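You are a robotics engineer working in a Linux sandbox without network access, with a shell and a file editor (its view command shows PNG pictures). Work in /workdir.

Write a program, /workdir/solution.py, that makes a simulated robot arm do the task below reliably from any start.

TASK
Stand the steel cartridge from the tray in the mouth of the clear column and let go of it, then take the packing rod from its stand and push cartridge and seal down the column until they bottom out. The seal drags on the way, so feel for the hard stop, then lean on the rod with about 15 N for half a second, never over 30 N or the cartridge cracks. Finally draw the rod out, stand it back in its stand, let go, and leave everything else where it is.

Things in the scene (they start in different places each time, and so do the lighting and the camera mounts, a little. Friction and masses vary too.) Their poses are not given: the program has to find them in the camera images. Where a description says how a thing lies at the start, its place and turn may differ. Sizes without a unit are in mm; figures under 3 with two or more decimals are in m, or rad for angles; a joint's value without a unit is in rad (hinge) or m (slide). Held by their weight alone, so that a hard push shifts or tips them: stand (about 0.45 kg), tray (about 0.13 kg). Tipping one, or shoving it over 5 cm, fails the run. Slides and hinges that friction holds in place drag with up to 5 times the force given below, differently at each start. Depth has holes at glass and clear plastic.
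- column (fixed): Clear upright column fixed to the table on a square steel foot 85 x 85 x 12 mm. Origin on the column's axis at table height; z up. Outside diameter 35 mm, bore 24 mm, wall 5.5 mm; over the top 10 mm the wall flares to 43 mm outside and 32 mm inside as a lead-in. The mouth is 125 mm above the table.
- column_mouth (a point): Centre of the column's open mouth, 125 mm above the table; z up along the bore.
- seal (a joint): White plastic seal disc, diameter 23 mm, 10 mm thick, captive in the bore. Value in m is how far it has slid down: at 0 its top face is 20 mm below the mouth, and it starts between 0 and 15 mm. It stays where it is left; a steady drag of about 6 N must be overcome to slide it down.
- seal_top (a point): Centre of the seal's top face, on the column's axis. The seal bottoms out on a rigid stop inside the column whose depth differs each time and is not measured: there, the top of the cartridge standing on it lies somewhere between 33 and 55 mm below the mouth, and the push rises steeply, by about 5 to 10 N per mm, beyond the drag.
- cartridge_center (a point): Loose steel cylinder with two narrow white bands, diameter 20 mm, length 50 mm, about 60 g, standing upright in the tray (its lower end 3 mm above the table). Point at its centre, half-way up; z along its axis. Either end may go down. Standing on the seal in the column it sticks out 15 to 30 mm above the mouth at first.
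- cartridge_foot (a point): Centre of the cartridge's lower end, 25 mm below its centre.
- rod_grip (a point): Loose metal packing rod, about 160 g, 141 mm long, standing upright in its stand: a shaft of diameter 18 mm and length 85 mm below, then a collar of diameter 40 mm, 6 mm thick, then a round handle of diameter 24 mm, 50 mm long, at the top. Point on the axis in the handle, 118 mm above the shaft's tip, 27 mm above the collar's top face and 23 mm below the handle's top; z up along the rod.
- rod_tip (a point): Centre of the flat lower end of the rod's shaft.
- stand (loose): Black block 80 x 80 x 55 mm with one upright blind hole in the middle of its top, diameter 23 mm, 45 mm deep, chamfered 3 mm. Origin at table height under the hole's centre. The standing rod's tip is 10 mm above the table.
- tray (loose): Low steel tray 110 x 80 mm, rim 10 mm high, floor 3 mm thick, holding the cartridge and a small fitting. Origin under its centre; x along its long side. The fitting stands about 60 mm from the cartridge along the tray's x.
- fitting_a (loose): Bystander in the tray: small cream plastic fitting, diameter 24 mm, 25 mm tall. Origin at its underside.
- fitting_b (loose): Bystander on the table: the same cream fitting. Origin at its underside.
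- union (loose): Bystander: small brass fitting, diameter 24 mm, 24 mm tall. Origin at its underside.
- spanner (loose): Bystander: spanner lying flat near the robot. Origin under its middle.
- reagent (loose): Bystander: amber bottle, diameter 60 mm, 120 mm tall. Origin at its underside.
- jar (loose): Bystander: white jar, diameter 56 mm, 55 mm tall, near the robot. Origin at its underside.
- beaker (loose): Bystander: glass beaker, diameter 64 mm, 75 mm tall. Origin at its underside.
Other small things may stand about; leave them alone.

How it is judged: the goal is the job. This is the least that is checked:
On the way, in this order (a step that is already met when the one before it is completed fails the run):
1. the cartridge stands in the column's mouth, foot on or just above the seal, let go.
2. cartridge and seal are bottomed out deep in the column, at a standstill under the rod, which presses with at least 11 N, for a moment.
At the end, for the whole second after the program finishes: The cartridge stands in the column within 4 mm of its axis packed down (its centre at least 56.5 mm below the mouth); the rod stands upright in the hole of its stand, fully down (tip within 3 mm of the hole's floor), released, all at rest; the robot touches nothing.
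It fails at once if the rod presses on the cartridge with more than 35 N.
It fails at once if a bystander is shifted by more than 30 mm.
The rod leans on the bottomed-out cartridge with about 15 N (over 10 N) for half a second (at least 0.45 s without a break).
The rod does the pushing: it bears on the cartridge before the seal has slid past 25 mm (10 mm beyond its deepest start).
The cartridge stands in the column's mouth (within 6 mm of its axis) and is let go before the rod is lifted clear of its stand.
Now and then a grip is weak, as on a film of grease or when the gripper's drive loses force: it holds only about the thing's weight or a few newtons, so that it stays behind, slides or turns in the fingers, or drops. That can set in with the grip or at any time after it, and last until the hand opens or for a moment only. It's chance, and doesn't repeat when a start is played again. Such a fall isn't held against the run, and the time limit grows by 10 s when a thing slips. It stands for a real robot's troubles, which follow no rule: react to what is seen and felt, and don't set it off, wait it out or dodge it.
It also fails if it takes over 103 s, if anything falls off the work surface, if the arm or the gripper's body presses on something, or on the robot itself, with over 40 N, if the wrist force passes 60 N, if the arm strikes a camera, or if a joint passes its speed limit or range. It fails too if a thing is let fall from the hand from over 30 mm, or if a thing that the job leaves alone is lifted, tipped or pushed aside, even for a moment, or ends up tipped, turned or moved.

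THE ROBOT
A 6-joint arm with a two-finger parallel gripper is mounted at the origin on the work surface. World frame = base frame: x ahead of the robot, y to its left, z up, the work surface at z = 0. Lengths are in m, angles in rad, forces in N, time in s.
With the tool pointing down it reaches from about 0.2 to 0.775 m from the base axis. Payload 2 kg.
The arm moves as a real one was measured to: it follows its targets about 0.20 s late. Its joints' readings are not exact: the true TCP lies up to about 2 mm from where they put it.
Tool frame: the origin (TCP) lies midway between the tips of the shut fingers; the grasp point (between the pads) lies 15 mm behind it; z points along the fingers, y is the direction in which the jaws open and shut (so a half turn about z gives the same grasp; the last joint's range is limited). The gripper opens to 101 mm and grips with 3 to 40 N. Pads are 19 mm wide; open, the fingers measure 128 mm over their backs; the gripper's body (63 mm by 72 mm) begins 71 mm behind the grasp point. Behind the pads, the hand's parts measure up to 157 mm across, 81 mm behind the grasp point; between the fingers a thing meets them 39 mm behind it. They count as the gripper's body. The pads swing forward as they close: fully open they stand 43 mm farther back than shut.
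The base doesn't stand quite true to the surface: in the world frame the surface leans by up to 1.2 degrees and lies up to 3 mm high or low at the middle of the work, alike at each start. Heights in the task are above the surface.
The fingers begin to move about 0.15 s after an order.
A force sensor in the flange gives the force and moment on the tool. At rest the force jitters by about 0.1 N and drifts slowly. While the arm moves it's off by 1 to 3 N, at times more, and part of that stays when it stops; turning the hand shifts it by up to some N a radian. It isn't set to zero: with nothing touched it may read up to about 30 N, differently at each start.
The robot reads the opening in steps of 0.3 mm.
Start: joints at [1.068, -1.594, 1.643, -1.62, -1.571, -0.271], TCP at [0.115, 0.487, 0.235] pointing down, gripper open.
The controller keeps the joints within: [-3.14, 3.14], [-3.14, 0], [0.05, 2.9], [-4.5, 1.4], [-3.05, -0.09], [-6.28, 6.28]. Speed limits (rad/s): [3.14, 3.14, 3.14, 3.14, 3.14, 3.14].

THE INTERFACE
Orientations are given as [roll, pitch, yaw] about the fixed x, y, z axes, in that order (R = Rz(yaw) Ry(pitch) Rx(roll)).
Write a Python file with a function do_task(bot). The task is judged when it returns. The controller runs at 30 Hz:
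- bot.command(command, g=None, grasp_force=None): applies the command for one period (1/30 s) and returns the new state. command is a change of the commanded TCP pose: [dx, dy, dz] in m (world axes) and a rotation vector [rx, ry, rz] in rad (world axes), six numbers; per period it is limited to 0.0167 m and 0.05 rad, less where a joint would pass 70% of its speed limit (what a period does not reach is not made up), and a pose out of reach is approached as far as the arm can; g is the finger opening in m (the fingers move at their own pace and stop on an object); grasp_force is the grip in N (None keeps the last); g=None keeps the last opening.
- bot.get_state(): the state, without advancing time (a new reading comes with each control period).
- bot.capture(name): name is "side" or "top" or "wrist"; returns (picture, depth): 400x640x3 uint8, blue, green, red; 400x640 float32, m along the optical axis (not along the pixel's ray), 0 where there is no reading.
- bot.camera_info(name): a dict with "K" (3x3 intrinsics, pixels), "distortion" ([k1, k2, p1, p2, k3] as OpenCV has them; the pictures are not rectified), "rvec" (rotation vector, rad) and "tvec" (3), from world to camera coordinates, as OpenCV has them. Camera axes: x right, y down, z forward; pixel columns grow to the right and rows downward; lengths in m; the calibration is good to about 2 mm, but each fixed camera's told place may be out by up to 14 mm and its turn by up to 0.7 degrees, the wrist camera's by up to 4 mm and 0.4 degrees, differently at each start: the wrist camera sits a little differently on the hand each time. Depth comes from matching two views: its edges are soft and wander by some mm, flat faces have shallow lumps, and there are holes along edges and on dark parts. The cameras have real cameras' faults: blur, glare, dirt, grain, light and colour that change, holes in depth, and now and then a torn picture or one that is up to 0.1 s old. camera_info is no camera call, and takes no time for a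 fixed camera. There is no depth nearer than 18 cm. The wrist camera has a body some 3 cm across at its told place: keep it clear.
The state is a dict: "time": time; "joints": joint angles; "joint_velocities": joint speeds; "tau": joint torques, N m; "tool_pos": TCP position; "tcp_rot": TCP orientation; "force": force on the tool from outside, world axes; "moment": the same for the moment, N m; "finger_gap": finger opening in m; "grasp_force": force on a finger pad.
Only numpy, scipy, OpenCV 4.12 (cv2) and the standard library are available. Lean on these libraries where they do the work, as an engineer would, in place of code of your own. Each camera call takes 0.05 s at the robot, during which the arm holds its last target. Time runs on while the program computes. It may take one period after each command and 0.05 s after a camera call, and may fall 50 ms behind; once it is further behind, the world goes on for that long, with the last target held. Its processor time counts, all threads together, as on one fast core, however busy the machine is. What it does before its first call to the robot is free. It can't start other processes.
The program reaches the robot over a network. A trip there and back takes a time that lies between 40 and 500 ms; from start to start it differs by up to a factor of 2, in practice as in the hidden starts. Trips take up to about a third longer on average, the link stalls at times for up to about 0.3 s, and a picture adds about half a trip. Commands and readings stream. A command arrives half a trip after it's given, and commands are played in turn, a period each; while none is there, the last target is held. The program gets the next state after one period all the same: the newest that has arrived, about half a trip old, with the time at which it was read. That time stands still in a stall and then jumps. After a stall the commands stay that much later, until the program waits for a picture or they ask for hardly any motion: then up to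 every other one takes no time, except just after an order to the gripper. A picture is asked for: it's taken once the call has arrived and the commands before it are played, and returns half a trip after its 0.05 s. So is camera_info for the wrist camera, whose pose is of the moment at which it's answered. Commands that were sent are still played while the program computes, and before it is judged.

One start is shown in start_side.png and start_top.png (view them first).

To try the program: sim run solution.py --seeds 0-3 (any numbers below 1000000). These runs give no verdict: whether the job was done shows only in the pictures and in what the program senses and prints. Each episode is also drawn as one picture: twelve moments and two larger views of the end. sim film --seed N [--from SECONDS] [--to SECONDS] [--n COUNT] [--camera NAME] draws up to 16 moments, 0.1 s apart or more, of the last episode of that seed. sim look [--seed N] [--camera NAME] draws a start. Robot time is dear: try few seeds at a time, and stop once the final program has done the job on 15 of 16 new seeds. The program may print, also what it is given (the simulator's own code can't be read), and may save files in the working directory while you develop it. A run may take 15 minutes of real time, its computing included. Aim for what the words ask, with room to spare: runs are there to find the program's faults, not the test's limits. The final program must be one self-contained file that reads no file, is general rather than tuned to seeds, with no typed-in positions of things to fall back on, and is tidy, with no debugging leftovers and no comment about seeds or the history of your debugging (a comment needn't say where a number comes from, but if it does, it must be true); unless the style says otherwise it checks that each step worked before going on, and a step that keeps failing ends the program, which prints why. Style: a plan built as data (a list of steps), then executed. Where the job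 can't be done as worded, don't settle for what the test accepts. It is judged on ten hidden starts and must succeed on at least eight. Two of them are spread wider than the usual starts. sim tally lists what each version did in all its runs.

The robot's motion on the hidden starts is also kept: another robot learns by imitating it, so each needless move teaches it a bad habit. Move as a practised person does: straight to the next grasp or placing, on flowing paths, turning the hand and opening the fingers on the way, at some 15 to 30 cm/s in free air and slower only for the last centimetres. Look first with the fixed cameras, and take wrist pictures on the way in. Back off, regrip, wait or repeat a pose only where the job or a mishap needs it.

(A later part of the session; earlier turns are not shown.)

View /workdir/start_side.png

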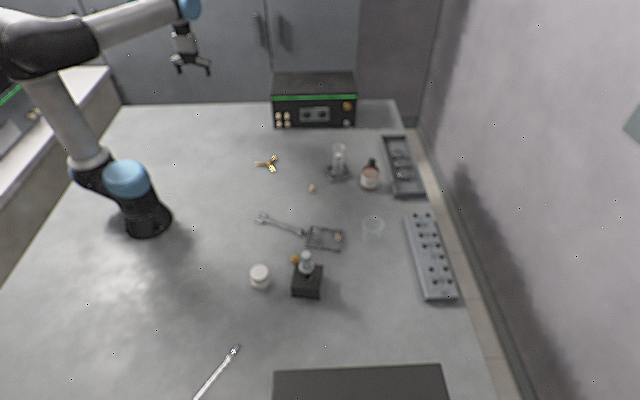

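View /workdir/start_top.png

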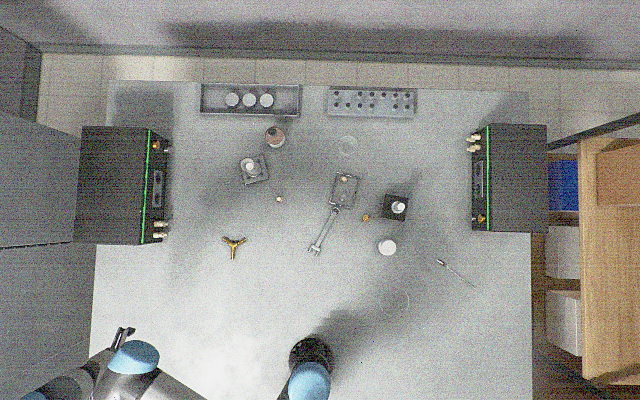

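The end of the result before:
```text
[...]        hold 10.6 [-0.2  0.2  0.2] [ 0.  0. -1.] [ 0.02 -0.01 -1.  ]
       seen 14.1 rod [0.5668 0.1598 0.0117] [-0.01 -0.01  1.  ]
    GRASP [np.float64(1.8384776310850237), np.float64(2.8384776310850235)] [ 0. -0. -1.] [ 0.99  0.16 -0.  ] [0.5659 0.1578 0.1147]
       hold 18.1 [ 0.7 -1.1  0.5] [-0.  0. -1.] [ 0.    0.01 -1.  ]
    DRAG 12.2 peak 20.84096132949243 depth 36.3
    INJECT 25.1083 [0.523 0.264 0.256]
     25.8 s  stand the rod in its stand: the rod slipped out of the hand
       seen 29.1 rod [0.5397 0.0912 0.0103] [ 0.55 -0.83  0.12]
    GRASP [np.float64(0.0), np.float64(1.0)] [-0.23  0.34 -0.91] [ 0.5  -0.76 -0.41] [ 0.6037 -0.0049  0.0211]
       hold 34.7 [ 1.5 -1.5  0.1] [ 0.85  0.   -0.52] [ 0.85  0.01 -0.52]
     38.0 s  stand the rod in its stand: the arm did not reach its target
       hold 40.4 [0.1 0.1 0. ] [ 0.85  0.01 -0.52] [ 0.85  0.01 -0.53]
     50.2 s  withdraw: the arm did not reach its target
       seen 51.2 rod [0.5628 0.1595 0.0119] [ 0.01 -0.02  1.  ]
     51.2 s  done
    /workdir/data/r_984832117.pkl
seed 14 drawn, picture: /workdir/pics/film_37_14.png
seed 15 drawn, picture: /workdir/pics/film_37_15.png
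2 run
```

```bash
cd /workdir; python3 dev/pl.py 14:28:48 15:25:52; python3 dev/re_.py 12 14 15 | grep rod
python3 - <<'E'
import pickle,numpy as np
np.set_printoptions(suppress=True,precision=2,linewidth=170)
for k,a,b in((15,29,51),(14,33,43)):
  o=pickle.load(open('data/r%d.pkl'%k,'rb'))
  for c,g,s in o['log'][::10]:
    if a<s['time']<b: print(k,round(s['time'],1),(s['tool_pos']-c-o['s0']['tool_pos'])*1e3,s['tool_pos']*1e3,s['joints'],abs(s['joint_velocities']).max().round(2),s['force']-o['s0']['force'])
E
```

View /workdir/pics/film_35_12.png

View /workdir/pics/film_35_13.png

View /workdir/pics/film_37_14.png

```text
12 find_loose rod ['g0.52', 'y0.64/n0.04', 'c0.02'] (array([ 0.5505, -0.3101,  0.0113]), array([-0.  , -0.01,  1.  ])) 0.0
12 find_loose rod [] None 0.0
12 find_loose rod [] None 0.0
12 find_loose rod ['g0.33', 'y0.46/n0.04'] None 0.0
12 find_loose rod [] None 0.0
12 find_loose rod ['g0.36', 'y0.48/n0.04'] None 0.0
12 find_loose rod [] None 0.0
12 find_loose rod [] None 0.0
12 find_loose rod [] None 0.0
12 find_loose rod ['g0.34', 'y0.44/n0.04'] None 0.0
12 find_loose rod [] None 0.0
12 find_loose rod ['g0.38', 'y0.47/n0.05'] None 0.0
12 find_loose rod [] None 0.0
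14 find_loose rod ['g0.48', 'y0.61/n0.06', 'c0.03'] (array([ 0.4607, -0.0764,  0.0099]), array([-0.01, -0.01,  1.  ])) 0.0
14 find_held rod ['g0.24', 'y0.30/n0.03'] (array([ 0.0002, -0.0007,  0.1036]), array([ 0.  ,  0.01, -1.  ])) 0.06
14 find_loose rod ['g-0.00'] None 0.0
14 find_loose rod ['g0.32', 'y0.78/n0.12', 'c0.00'] (array([ 0.4899, -0.2933,  0.0078]), array([-0.27,  0.95,  0.13])) 0.0
14 find_held rod ['g0.36', 'y0.60/n0.04'] (array([0.0979, 0.0029, 0.0685]), array([-0.82, -0.02, -0.57])) 0.04
14 find_held rod ['g0.54', 'y0.60/n0.05'] (array([0.0979, 0.0023, 0.0683]), array([-0.83, -0.02, -0.56])) 0.05
14 find_held rod ['g0.54', 'y0.59/n0.06'] (array([0.098 , 0.0029, 0.0684]), array([-0.82, -0.02, -0.56])) 0.06
14 find_held rod ['g0.56', 'y0.60/n0.05'] (array([0.0979, 0.0026, 0.0683]), array([-0.83, -0.02, -0.56])) 0.06
15 find_loose rod ['g0.47', 'y0.63/n0.06', 'c0.03'] (array([0.5668, 0.1598, 0.0117]), array([-0.01, -0.01,  1.  ])) 0.0
15 find_held rod ['g0.23', 'y0.27/n0.03'] (array([ 0.0007, -0.0011,  0.1035]), array([ 0.  ,  0.01, -1.  ])) 0.06
15 find_loose rod ['g0.05'] None 0.0
15 find_loose rod ['g0.31', 'y0.77/n0.08', 'c0.01'] (array([0.5397, 0.0912, 0.0103]), array([ 0.55, -0.83,  0.12])) 0.0
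15 find_held rod ['g0.18', 'y0.24/n0.03'] (array([-0.0991, -0.0015,  0.0577]), array([ 0.85,  0.01, -0.52])) 0.07
15 find_held rod ['g0.22', 'y0.25/n0.03'] (array([-0.099 , -0.0014,  0.0578]), array([ 0.85,  0.01, -0.53])) 0.05
15 find_loose rod ['g0.47', 'y0.63/n0.04', 'c0.03'] (array([0.5628, 0.1595, 0.0119]), array([ 0.01, -0.02,  1.  ])) 0.0
15 29.6 [-1.34  1.57  4.88] [584.    21.05 164.7 ] [-0.19 -1.35  1.55 -1.75 -1.58 -0.15] 0.0 [ 0.13 -1.68  0.15]
15 29.9 [-7.16  8.64 26.6 ] [586.02  18.88 157.59] [-0.2  -1.32  1.52 -1.71 -1.57 -0.08] 0.6 [-0.93 -0.74  0.99]
15 30.3 [-7.99  9.64 29.72] [593.51  10.05 130.02] [-0.25 -1.2   1.42 -1.6  -1.5   0.18] 0.84 [ 0.75 -1.86  0.96]
15 30.6 [-3.42  4.94 39.37] [601.54   0.44  99.01] [-0.33 -1.09  1.34 -1.5  -1.39  0.46] 0.8 [-0.47 -3.02  0.43]
15 30.9 [ 0.76  0.34 38.1 ] [604.87  -4.4   57.87] [-0.36 -1.02  1.36 -1.54 -1.34  0.58] 0.28 [-0.71 -3.14  1.51]
15 31.3 [0.06 0.07 6.27] [604.07  -4.71  21.82] [-0.36 -0.99  1.41 -1.61 -1.34  0.58] 0.12 [-0.39 -2.18 -0.01]
15 31.6 [-0.02  0.02  0.25] [603.99  -4.75  15.8 ] [-0.36 -0.99  1.42 -1.63 -1.34  0.58] 0.01 [-0.59 -2.33  0.69]
15 31.9 [0.02 0.   0.01] [604.04  -4.77  15.56] [-0.36 -0.99  1.42 -1.63 -1.34  0.58] 0.01 [-0.28 -2.53  1.15]
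15 32.3 [ -0.37  -0.03 -15.64] [603.99  -4.7   15.76] [-0.36 -0.99  1.42 -1.63 -1.34  0.58] 0.01 [-1.19 -2.17  1.91]
15 32.6 [ -1.67  -0.42 -70.93] [604.33  -4.63  35.83] [-0.36 -1.    1.39 -1.58 -1.34  0.58] 0.32 [-0.47 -2.74 -1.65]
15 32.9 [  0.17  -6.58 -81.52] [606.78  -4.5  109.74] [-0.36 -1.05  1.27 -1.41 -1.34  0.58] 0.63 [-0.61 -2.02 -1.86]
15 33.3 [ 10.98 -50.59 -15.33] [606.38   5.75 186.52] [-0.34 -1.09  1.12 -1.25 -1.35  0.56] 0.37 [ 0.31 -3.2  -0.76]
15 33.6 [ 12.84 -59.25  -0.89] [595.31  58.28 200.86] [-0.21 -1.18  1.21 -1.35 -1.43  0.38] 0.58 [-0.15 -2.9  -0.47]
15 33.9 [  8.73 -39.49  -0.38] [582.58 118.88 201.31] [-0.06 -1.28  1.35 -1.52 -1.52  0.18] 0.58 [ 0.44 -1.74 -0.84]
15 34.3 [ 0.63 -3.35 -0.11] [574.33 155.71 201.58] [ 0.04 -1.33  1.43 -1.64 -1.57  0.06] 0.12 [-0.08 -1.92 -0.41]
15 34.9 [-0.05 -0.01 -0.14] [573.64 159.05 201.54] [ 0.05 -1.34  1.44 -1.65 -1.58  0.05] 0.0 [ 0.89 -1.57 -0.68]
15 35.2 [ 0.41  0.   -0.28] [573.92 158.97 201.41] [ 0.05 -1.35  1.47 -1.68 -1.58  0.05] 0.46 [ 0.74 -1.41 -1.36]
15 35.6 [ 1.96  0.16 -0.95] [575.26 159.02 200.75] [ 0.06 -1.54  1.79 -2.12 -1.6   0.06] 1.58 [ 1.01 -0.7   0.03]
15 35.9 [ 4.24  0.48 -2.54] [577.41 159.28 199.16] [ 0.08 -1.67  2.17 -2.75 -1.63  0.06] 2.12 [-0.38 -1.17  0.43]
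15 36.2 [ 1.55  0.21 -2.05] [574.71 159.   199.65] [ 0.1  -1.62  2.4  -3.3  -1.66  0.05] 0.71 [-0.87 -2.12  1.41]
15 36.6 [ 0.03  0.02 -0.5 ] [573.19 158.82 201.21] [ 0.1  -1.6   2.42 -3.38 -1.67  0.04] 0.03 [-0.53 -1.73  0.45]
15 36.9 [-0.04  0.02 -0.39] [573.12 158.81 201.31] [ 0.1  -1.6   2.42 -3.38 -1.67  0.04] 0.0 [-0.43 -1.4   0.66]
15 37.2 [-0.03  0.   -0.38] [573.13 158.8  201.32] [ 0.1  -1.6   2.42 -3.38 -1.67  0.04] 0.0 [-0.79 -1.41  0.47]
15 37.6 [-0.04  0.01 -0.36] [573.13 158.81 201.34] [ 0.1  -1.6   2.42 -3.38 -1.67  0.04] 0.0 [-0.75 -1.48  0.7 ]
15 37.9 [-0.05  0.01 -0.36] [573.12 158.8  201.34] [ 0.1  -1.6   2.42 -3.38 -1.67  0.04] 0.0 [-0.54 -1.59  0.67]
15 38.2 [-0.04  0.01 -0.33] [573.12 158.8  201.31] [ 0.1  -1.6   2.42 -3.38 -1.67  0.04] 0.01 [-0.41 -1.97  1.1 ]
15 38.6 [ 1.2   0.2  -1.61] [574.37 158.98 199.7 ] [ 0.09 -1.64  2.36 -3.17 -1.66  0.05] 1.61 [-1.27 -0.72  0.65]
15 38.9 [ 4.02  0.38 -2.31] [577.19 159.15 198.65] [ 0.07 -1.64  2.05 -2.52 -1.62  0.06] 1.99 [-0.28 -0.85 -0.26]
15 39.2 [ 2.7   0.12 -1.4 ] [575.88 158.89 199.41] [ 0.05 -1.46  1.65 -1.91 -1.59  0.05] 1.48 [ 0.94 -1.41 -0.98]
15 39.6 [ 0.49 -0.05 -0.46] [573.66 158.72 200.36] [ 0.05 -1.35  1.46 -1.68 -1.58  0.05] 0.16 [ 0.77 -0.83 -0.83]
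15 39.9 [ 0.07  0.02 -0.24] [573.24 158.79 200.57] [ 0.05 -1.34  1.45 -1.66 -1.58  0.05] 0.01 [-0.01 -1.08 -1.17]
15 40.5 [ 0.05  0.01 -0.23] [573.22 158.77 200.58] [ 0.05 -1.34  1.45 -1.66 -1.58  0.05] 0.0 [ 0.29 -1.25 -1.39]
15 40.8 [ 0.25 -0.01 -0.32] [573.42 158.74 200.49] [ 0.05 -1.35  1.47 -1.68 -1.58  0.05] 0.31 [ 1.36 -1.81 -0.21]
15 41.1 [ 2.01  0.09 -1.19] [575.15 158.83 199.62] [ 0.06 -1.51  1.74 -2.04 -1.59  0.05] 1.66 [ 0.83 -1.54  0.15]
15 41.5 [ 3.05  0.28 -1.74] [576.18 159.01 199.07] [ 0.07 -1.66  2.1  -2.61 -1.63  0.06] 1.84 [ 0.77 -1.61  0.85]
15 41.8 [ 2.89  0.35 -2.71] [576.02 159.08 198.1 ] [ 0.09 -1.63  2.37 -3.23 -1.66  0.05] 1.3 [-0.38 -2.16  0.09]
15 42.1 [0.28 0.04 0.21] [573.39 158.77 200.14] [ 0.1  -1.6   2.43 -3.39 -1.67  0.04] 0.07 [-0.84 -1.47  0.31]
15 42.5 [ 0.68  0.18 23.67] [573.22 158.74 197.15] [ 0.1  -1.59  2.43 -3.41 -1.67  0.04] 0.21 [-0.3  -1.48  1.28]
15 42.8 [0.31 0.06 7.04] [572.71 158.58 174.57] [ 0.1  -1.52  2.46 -3.5  -1.67  0.04] 0.16 [-0.19 -1.12 -0.1 ]
15 43.1 [0.23 0.03 5.  ] [572.53 158.53 167.53] [ 0.1  -1.5   2.47 -3.53 -1.67  0.04] 0.06 [ 0.74 -1.76  0.91]
15 43.5 [0.22 0.05 4.94] [572.41 158.51 162.47] [ 0.1  -1.49  2.47 -3.55 -1.67  0.04] 0.06 [-0.78 -1.91  0.68]
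15 43.8 [0.21 0.05 5.07] [572.3  158.49 157.6 ] [ 0.1  -1.47  2.48 -3.57 -1.67  0.04] 0.06 [-0.87 -1.6   0.82]
15 44.1 [0.21 0.03 4.94] [572.19 158.44 152.47] [ 0.1  -1.46  2.48 -3.59 -1.67  0.04] 0.06 [-0.02 -0.84  0.06]
15 44.5 [0.21 0.07 4.96] [572.08 158.44 147.49] [ 0.1  -1.44  2.49 -3.61 -1.67  0.04] 0.06 [-0.16 -1.23  0.97]
15 44.8 [0.22 0.05 5.09] [571.97 158.39 142.62] [ 0.1  -1.42  2.49 -3.63 -1.67  0.04] 0.06 [ 0.26 -0.68  0.26]
15 45.1 [0.21 0.05 4.95] [571.86 158.36 137.49] [ 0.1  -1.41  2.49 -3.65 -1.67  0.04] 0.06 [ 0.28 -1.42  0.05]
15 45.5 [0.22 0.04 4.97] [571.76 158.32 132.51] [ 0.1  -1.39  2.5  -3.67 -1.67  0.04] 0.06 [-0.24 -1.24  0.69]
15 45.8 [0.22 0.04 5.08] [571.65 158.29 127.62] [ 0.1  -1.37  2.5  -3.69 -1.67  0.04] 0.06 [-0.36 -1.91  0.1 ]
15 46.1 [0.13 0.03 1.07] [571.54 158.27 122.56] [ 0.1  -1.35  2.5  -3.71 -1.67  0.04] 0.05 [ 0.11 -1.78  0.3 ]
15 46.5 [ 0.09  0.03 -0.35] [571.5  158.27 121.13] [ 0.1  -1.35  2.51 -3.72 -1.67  0.04] 0.0 [ 0.12 -0.81 -0.06]
15 46.8 [ 0.09 -0.01 -5.24] [571.61 158.26 121.39] [ 0.1  -1.35  2.51 -3.72 -1.67  0.04] 0.0 [-0.37 -0.96  1.65]
15 47.1 [ -0.56  -0.23 -39.66] [571.74 158.3  127.92] [ 0.1  -1.37  2.5  -3.69 -1.67  0.04] 0.31 [-0.39 -1.36  0.32]
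15 47.5 [  1.73  -0.08 -19.78] [573.35 158.65 162.07] [ 0.1  -1.51  2.45 -3.48 -1.66  0.05] 1.42 [-1.09 -0.31  1.07]
15 47.8 [  6.28   0.29 -16.44] [577.01 159.2  175.25] [ 0.08 -1.63  2.21 -2.83 -1.63  0.05] 2.15 [-0.74 -1.57  1.66]
15 48.1 [  5.29   0.17 -11.46] [575.51 159.18 185.7 ] [ 0.06 -1.53  1.82 -2.15 -1.6   0.05] 1.82 [-0.01 -1.04  2.08]
15 48.5 [ 2.06 -0.   -4.32] [572.28 159.01 192.87] [ 0.05 -1.4   1.57 -1.8  -1.58  0.05] 0.3 [ 0.47 -2.06  0.17]
15 48.8 [ 1.19  0.05 -3.43] [571.41 159.07 193.76] [ 0.05 -1.39  1.54 -1.77 -1.58  0.05] 0.01 [-0.09 -1.95  0.74]
15 49.1 [ 1.15  0.06 -3.37] [571.37 159.07 193.82] [ 0.05 -1.39  1.54 -1.77 -1.58  0.05] 0.0 [ 0.31 -1.62  0.42]
15 49.5 [ 1.16  0.07 -3.36] [571.38 159.08 193.83] [ 0.05 -1.39  1.54 -1.77 -1.58  0.05] 0.0 [ 0.15 -1.78  0.53]
15 49.8 [ 1.14  0.07 -3.38] [571.36 159.08 193.81] [ 0.05 -1.39  1.54 -1.77 -1.58  0.05] 0.0 [-0.07 -1.64  0.35]
15 50.1 [ 1.15  0.04 -3.36] [571.37 159.05 193.83] [ 0.05 -1.39  1.54 -1.77 -1.58  0.05] 0.0 [ 0.14 -1.74  0.64]
15 50.5 [ 1.86  0.06 -5.34] [571.31 159.05 193.82] [ 0.05 -1.39  1.54 -1.77 -1.58  0.05] 0.02 [-0.02 -1.94  0.45]
15 50.8 [ 1.63  0.09 -4.38] [570.67 159.06 195.83] [ 0.05 -1.36  1.49 -1.7  -1.58  0.05] 0.26 [ 0.74 -1.85 -0.16]
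14 33.2 [ 0.01 -0.09  0.14] [ 466.68 -217.51  169.79] [-0.69 -1.53  1.74 -1.78 -1.59 -0.06] 0.0 [-0.04  1.07 -0.88]
14 33.6 [  2.13 -10.94  22.21] [ 466.67 -217.07  168.64] [-0.69 -1.53  1.75 -1.79 -1.59 -0.05] 0.22 [-0.82  0.18 -0.38]
14 33.9 [  3.95 -18.69  37.36] [ 464.93 -206.02  144.71] [-0.63 -1.6   1.92 -2.   -1.65  0.2 ] 1.15 [ 0.24  0.39 -0.53]
14 34.3 [ 2.58 -7.83 44.44] [ 461.7  -188.27  105.89] [-0.5  -1.62  2.13 -2.32 -1.81  0.64] 1.29 [-0.75  2.13 -0.89]
14 34.6 [ 1.17 -0.39 36.66] [ 459.69 -181.01   62.3 ] [-0.43 -1.55  2.23 -2.52 -1.89  0.81] 0.49 [0.61 0.44 0.15]
14 34.9 [0.1  0.   5.11] [ 458.57 -180.63   28.34] [-0.43 -1.48  2.28 -2.63 -1.89  0.82] 0.15 [0.57 1.03 0.23]
14 35.3 [-0.02 -0.02  0.19] [ 458.46 -180.65   23.42] [-0.43 -1.47  2.28 -2.65 -1.89  0.82] 0.01 [-0.04  0.48 -0.12]
14 35.6 [ 0.01 -0.02  0.01] [ 458.48 -180.65   23.24] [-0.43 -1.47  2.28 -2.65 -1.89  0.82] 0.0 [0.31 0.09 0.06]
14 35.9 [ -0.2   -0.19 -15.58] [ 458.54 -180.74   23.41] [-0.43 -1.47  2.28 -2.65 -1.89  0.82] 0.01 [0.32 0.08 0.54]
14 36.2 [ -1.41  -0.21 -72.65] [ 458.57 -180.41   39.64] [-0.43 -1.51  2.26 -2.59 -1.89  0.82] 0.42 [-0.38  0.01 -3.33]
14 36.6 [ -0.55  -3.87 -86.25] [ 460.88 -180.56  110.6 ] [-0.43 -1.63  2.16 -2.37 -1.89  0.82] 0.81 [ 0.06  1.06 -1.92]
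14 36.9 [  0.41 -28.11 -17.66] [ 462.28 -175.48  189.8 ] [-0.43 -1.72  2.01 -2.13 -1.88  0.78] 0.65 [-0.71 -0.34 -1.04]
14 37.3 [ -0.3  -33.79  -1.15] [ 461.86 -148.08  206.14] [-0.46 -1.75  1.95 -1.99 -1.76  0.45] 1.12 [-0.96 -0.47 -2.46]
14 37.6 [ -0.29 -32.28  -0.39] [ 462.16 -115.23  206.75] [-0.47 -1.73  1.88 -1.85 -1.66  0.07] 1.08 [-0.09  0.19 -2.5 ]
14 37.9 [-0.   -8.24 -0.33] [462.49 -85.32 206.78] [-0.45 -1.67  1.79 -1.71 -1.59 -0.24] 0.62 [ 0.35  0.1  -1.78]
14 38.3 [-0.09 -0.37 -0.21] [462.41 -77.45 206.9 ] [-0.45 -1.65  1.77 -1.67 -1.58 -0.32] 0.04 [ 0.21  0.69 -2.52]
14 38.9 [-0.3   0.15 -0.17] [462.33 -77.02 206.94] [-0.45 -1.65  1.76 -1.67 -1.58 -0.33] 0.07 [ 0.05  0.32 -1.4 ]
14 39.2 [-0.35  0.3  -0.09] [462.63 -77.1  207.01] [-0.44 -1.52  1.61 -1.48 -1.59 -0.26] 1.04 [-0.17  1.08 -0.88]
14 39.5 [-0.12  0.16 -0.54] [463.21 -77.47 206.56] [-0.45 -1.23  1.28 -1.09 -1.58 -0.13] 1.21 [ 0.33  0.63 -0.79]
14 39.9 [-0.09 -0.04 -0.91] [463.32 -77.72 206.18] [-0.47 -0.96  0.99 -0.73 -1.55 -0.02] 0.8 [ 0.11  0.38 -1.52]
14 40.2 [ 0.07 -0.14 -0.42] [463.48 -77.82 206.68] [-0.48 -0.87  0.9  -0.62 -1.53  0.01] 0.06 [-0.54  0.75 -1.44]
14 40.5 [ 0.49  0.02 22.93] [463.48 -77.78 205.1 ] [-0.48 -0.86  0.9  -0.62 -1.53  0.01] 0.09 [-1.15  1.74 -1.28]
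14 40.9 [ 0.23 -0.01  8.32] [463.11 -77.85 183.96] [-0.48 -0.86  0.95 -0.67 -1.53  0.01] 0.11 [ 0.3   1.5  -1.82]
14 41.2 [ 0.16 -0.04  5.11] [462.95 -77.9  175.76] [-0.49 -0.86  0.96 -0.69 -1.53  0.01] 0.04 [ 0.14  1.23 -2.05]
14 41.5 [-0.24  0.2   5.62] [462.47 -77.69 171.27] [-0.49 -0.86  0.97 -0.7  -1.53  0.01] 0.03 [-0.66  1.61 10.7 ]
14 41.9 [-1.3   0.64 -8.6 ] [461.64 -77.18 170.67] [-0.49 -0.86  0.98 -0.71 -1.53  0.01] 0.04 [-1.68  1.67 23.12]
14 42.2 [ -0.39  -0.17 -27.07] [463.04 -77.85 181.09] [-0.48 -0.86  0.95 -0.68 -1.53  0.01] 0.21 [-0.19  1.13 -2.12]
14 42.5 [ 0.19 -0.27 -3.77] [463.63 -77.94 204.81] [-0.48 -0.99  1.02 -0.78 -1.54  0.02] 0.99 [-1.08  1.14 -1.87]
14 42.9 [ 0.2  -0.14 -0.74] [463.64 -77.82 207.84] [-0.47 -1.3   1.36 -1.18 -1.55  0.04] 1.3 [-0.21 -0.89 -2.19]
```

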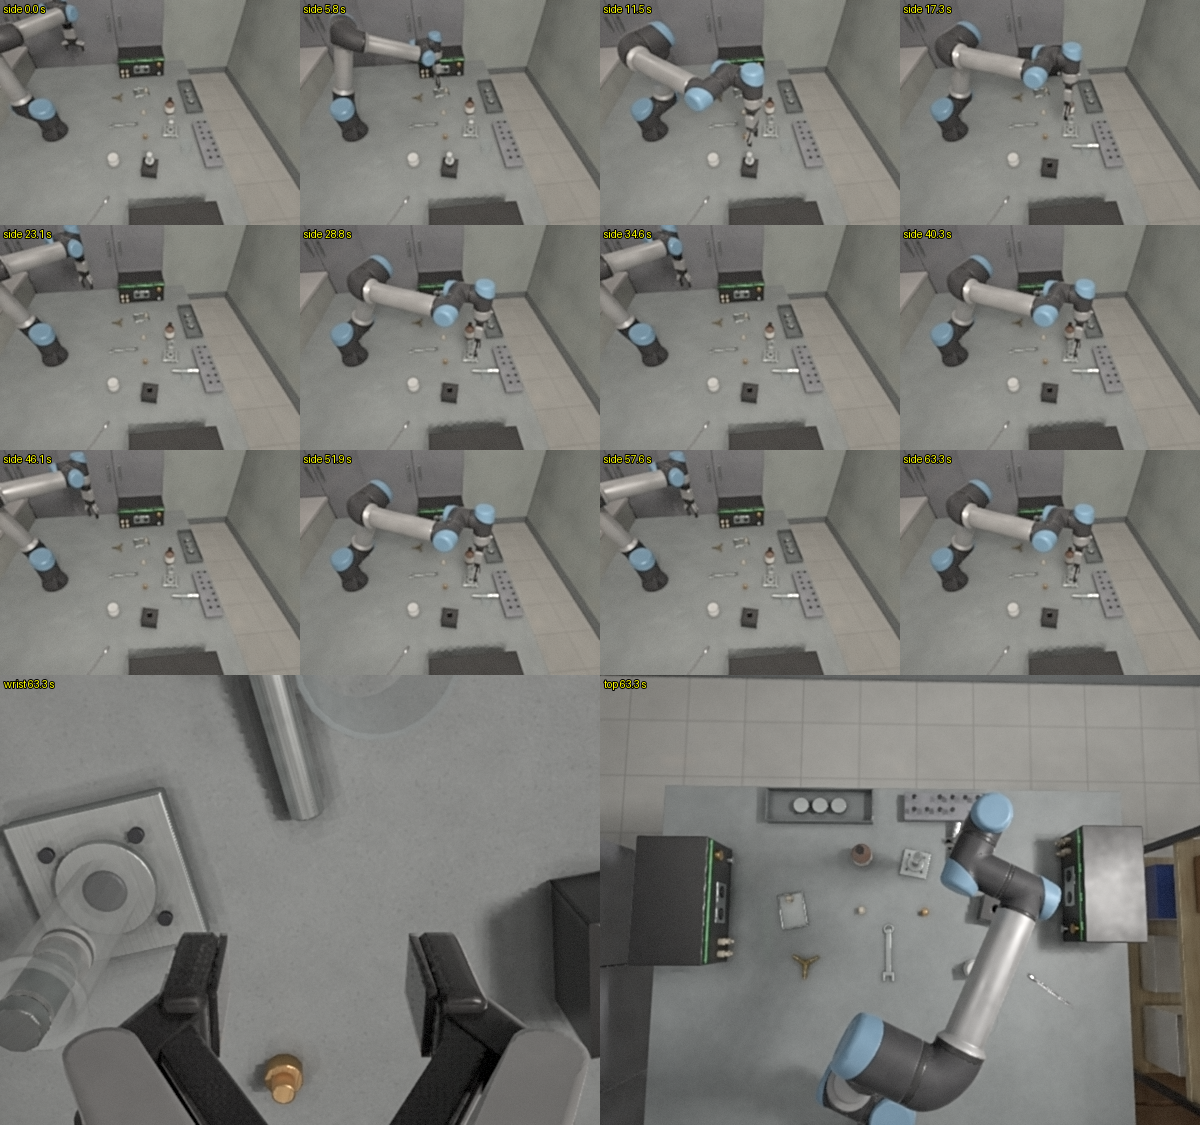

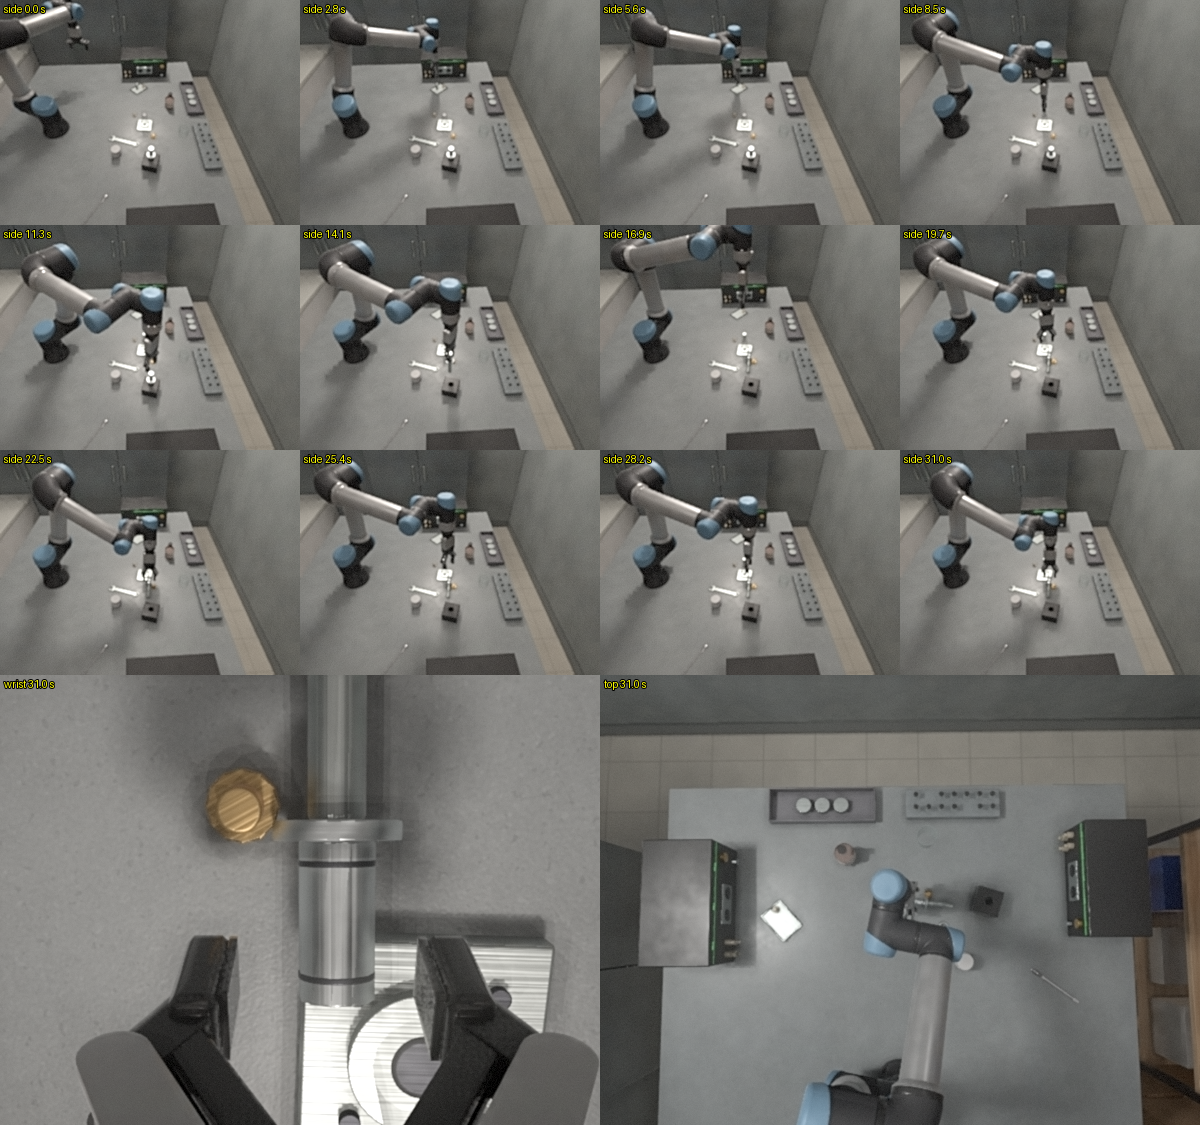

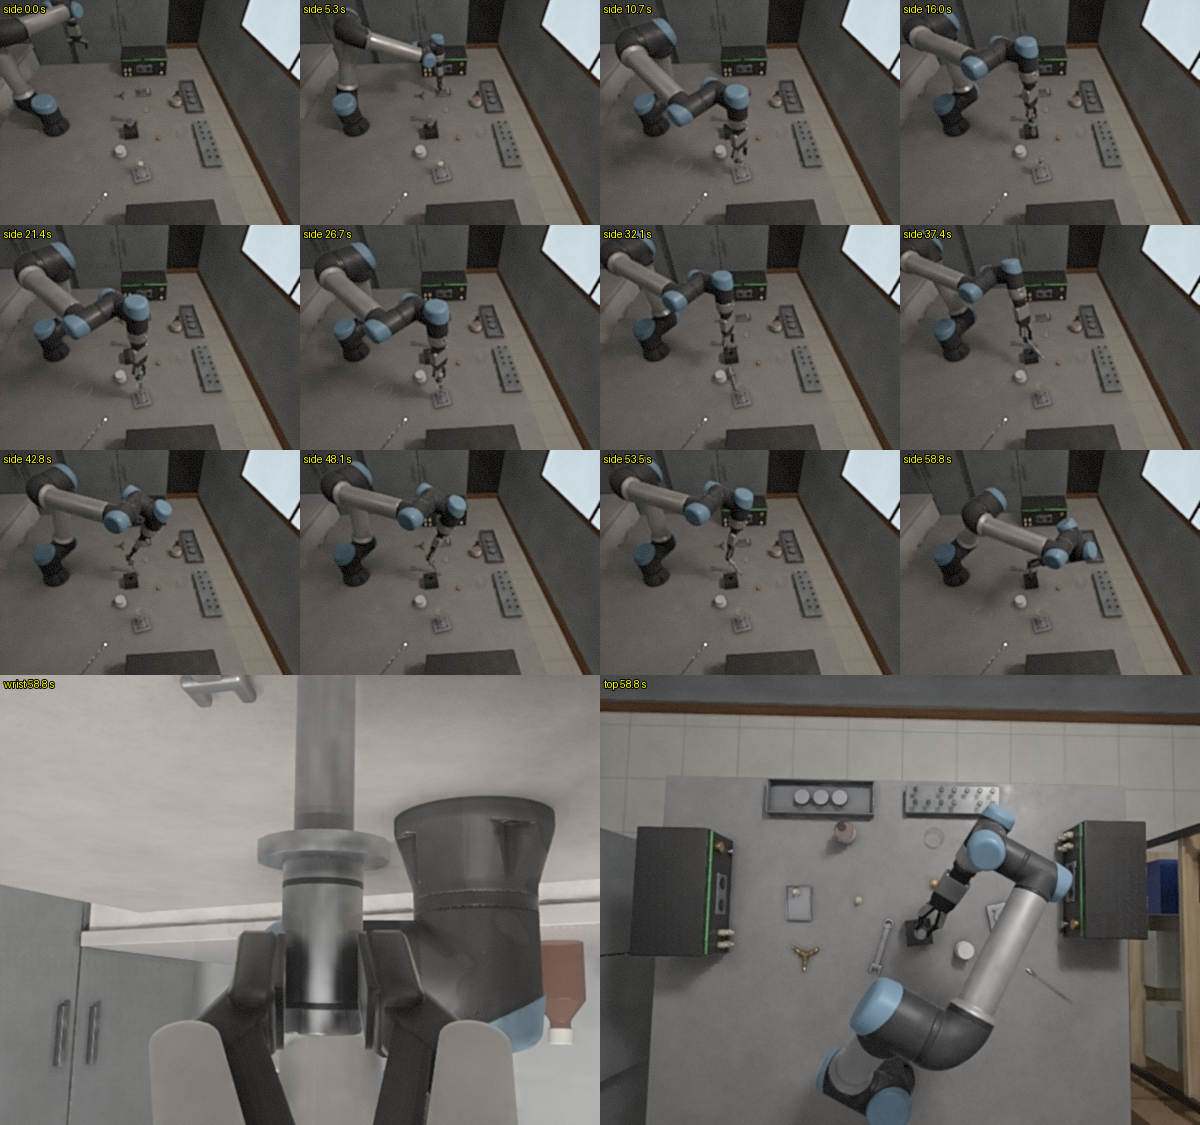

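```bash
cd /workdir; cat > /tmp/e.py <<'E'
import sys;sys.path.insert(0,'/workdir/dev');from ed import edit
edit([
('''def level_in_column(''','''def find_hole(view, near):
    """The centre of the floor of the stand's hole, from the edges of the stand's top, or None."""
    floor = view.floor_at(near)
    height, seen = view.cloud[..., 2] - floor, view.depth > 0
    top = np.uint8(seen & (abs(height - STAND_HEIGHT) < 0.002) & (flat_distance(view.cloud, near) < 0.09))
    top = cv2.morphologyEx(top, cv2.MORPH_CLOSE, np.ones((3, 3)))
    below, above = (cv2.dilate(np.uint8(seen & side), np.ones((size, size)))
                    for side, size in ((height < STAND_HEIGHT - 0.006, 9), (height > STAND_HEIGHT + 0.006, 13)))
    edge = view.cloud[(top > cv2.erode(top, np.ones((3, 3)))) & seen & (below > above)][::2, :2] * 1000.0

    def misfit(square):
        x, y, angle = square
        sides = np.array([[np.cos(angle), -np.sin(angle)], [np.sin(angle), np.cos(angle)]])
        return abs((edge - [x, y]) @ sides).max(1) - 1000 * STAND_WIDTH / 2

    if len(edge) < 80:
        return None
    fits = [least_squares(misfit, [*near[:2] * 1000, angle], loss="cauchy", f_scale=2, x_scale=[1, 1, 0.02], ftol=1e-4)
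            for angle in (0, 0.5, 1.0)]
    fit = min(fits, key=lambda fit: fit.cost)
    if np.sum(abs(fit.fun) < 1.5) < max(80, len(edge) / 2):
        return None
    return np.append(fit.x[:2] / 1000, floor + STAND_HEIGHT - HOLE_DEPTH)


def level_in_column('''),
('STAND_HEIGHT, HOLE_DEPTH, TRAY_FLOOR = 0.055, 0.045, 0.003','STAND_WIDTH, STAND_HEIGHT, HOLE_DEPTH, TRAY_FLOOR = 0.080, 0.055, 0.045, 0.003'),
])
E
python3 /tmp/e.py; cat > dev/ho.py <<'E'
import sys;sys.path.insert(0,'.')
from solution import *
import pickle,time
np.set_printoptions(suppress=True,precision=1,linewidth=170)
A=[]
for k in sys.argv[1:]:
    o=pickle.load(open('data/r%s.pkl'%k,'rb'));L=Lens(o['info']['wrist']);hole=None;out=[]
    for n,a,kw,r,t in o['calls']:
        if n not in('find_loose','find_held') or a[1]!='rod': continue
        v=View(a[0][1],L,Pose(*a[0][2]))
        if hole is None: ax=next(find_loose(v,ROD,a[2]));hole=ax.at(.141)-.141*UP
        if flat_distance(v.pose.p,hole)>.13: continue
        t=time.process_time();h=find_hole(v,hole);out.append((n[5:],None if h is None else (h-hole)*1e3,round(time.process_time()-t,2)))
        if n=='find_held' and len(out)==2: A.append([p for m,p,d,s in o['pics'] if (d==v.depth).all()][0])
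    print(k,out)
cv2.imwrite('pics/v.png',np.vstack([np.hstack(A[-4:-2]),np.hstack(A[-2:])]))
E
OMP_NUM_THREADS=1 python3 dev/ho.py 2 3 4 5 6 7 9 10 11 14 15
```

View /workdir/pics/v.png

```text
2 [('loose', array([-0.5,  0.1,  0.1]), 0.04), ('held', array([-0.4, -0.4, -0.1]), 0.03), ('loose', array([-0.7, -0.4,  0.3]), 0.03)]
3 [('loose', array([ 1. ,  1.4, -0. ]), 0.03), ('held', None, 0.02), ('held', array([ 0.8,  1.1, -0.1]), 0.04), ('loose', array([0.6, 1.2, 0.3]), 0.03)]
4 [('loose', array([0.3, 1.2, 0.4]), 0.03), ('held', array([0.7, 1. , 0.2]), 0.02), ('loose', array([0.6, 0.7, 0.6]), 0.02)]
5 [('loose', array([-0.1,  0.3, -0.1]), 0.04), ('held', None, 0.01), ('held', array([-0.2,  0. , -0.2]), 0.03), ('loose', array([-0.4, -0. ,  0.1]), 0.03)]
6 [('loose', array([-0.2,  0.7, -0. ]), 0.03), ('held', array([-0.4,  0.5, -0. ]), 0.03), ('loose', array([-0.4,  0.6,  0.1]), 0.03)]
7 [('loose', array([-0.8,  0.7,  0.1]), 0.03), ('held', array([-0.5,  0.8, -0.1]), 0.03), ('loose', array([-0.9,  0.9,  0.3]), 0.03)]
9 [('loose', array([ 0.2, -0.6,  0.3]), 0.03), ('held', array([ 0.5, -0.3,  0.3]), 0.03), ('loose', array([ 0.5, -0.2,  0.5]), 0.03)]
10 [('loose', array([1.1, 0.4, 0.1]), 0.04), ('loose', array([0.9, 0.7, 0.2]), 0.04), ('held', array([1.2, 0.2, 0. ]), 0.03), ('loose', array([1.2, 0.7, 0.2]), 0.04)]
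11 [('loose', array([0.1, 0.3, 0. ]), 0.03), ('held', array([-0.6, -0.7,  0.2]), 0.03), ('loose', array([-0.7, -0.2,  0.4]), 0.04)]
14 [('loose', array([0.6, 0.7, 0.1]), 0.03), ('loose', array([1.2, 1.9, 0.3]), 0.02), ('held', array([0.6, 1.8, 0.2]), 0.03), ('held', array([0.1, 1.5, 0.2]), 0.02), ('held', array([0. , 1.7, 0.2]), 0.02), ('held', array([0.2, 1.6, 0.2]), 0.02)]
15 [('loose', array([0.1, 0.9, 0.3]), 0.04), ('loose', array([0.7, 0.8, 0.6]), 0.03), ('held', array([0.5, 1.3, 0.3]), 0.03), ('held', array([0.4, 1.8, 0.4]), 0.03), ('loose', array([0.1, 1.2, 0.4]), 0.04)]
```

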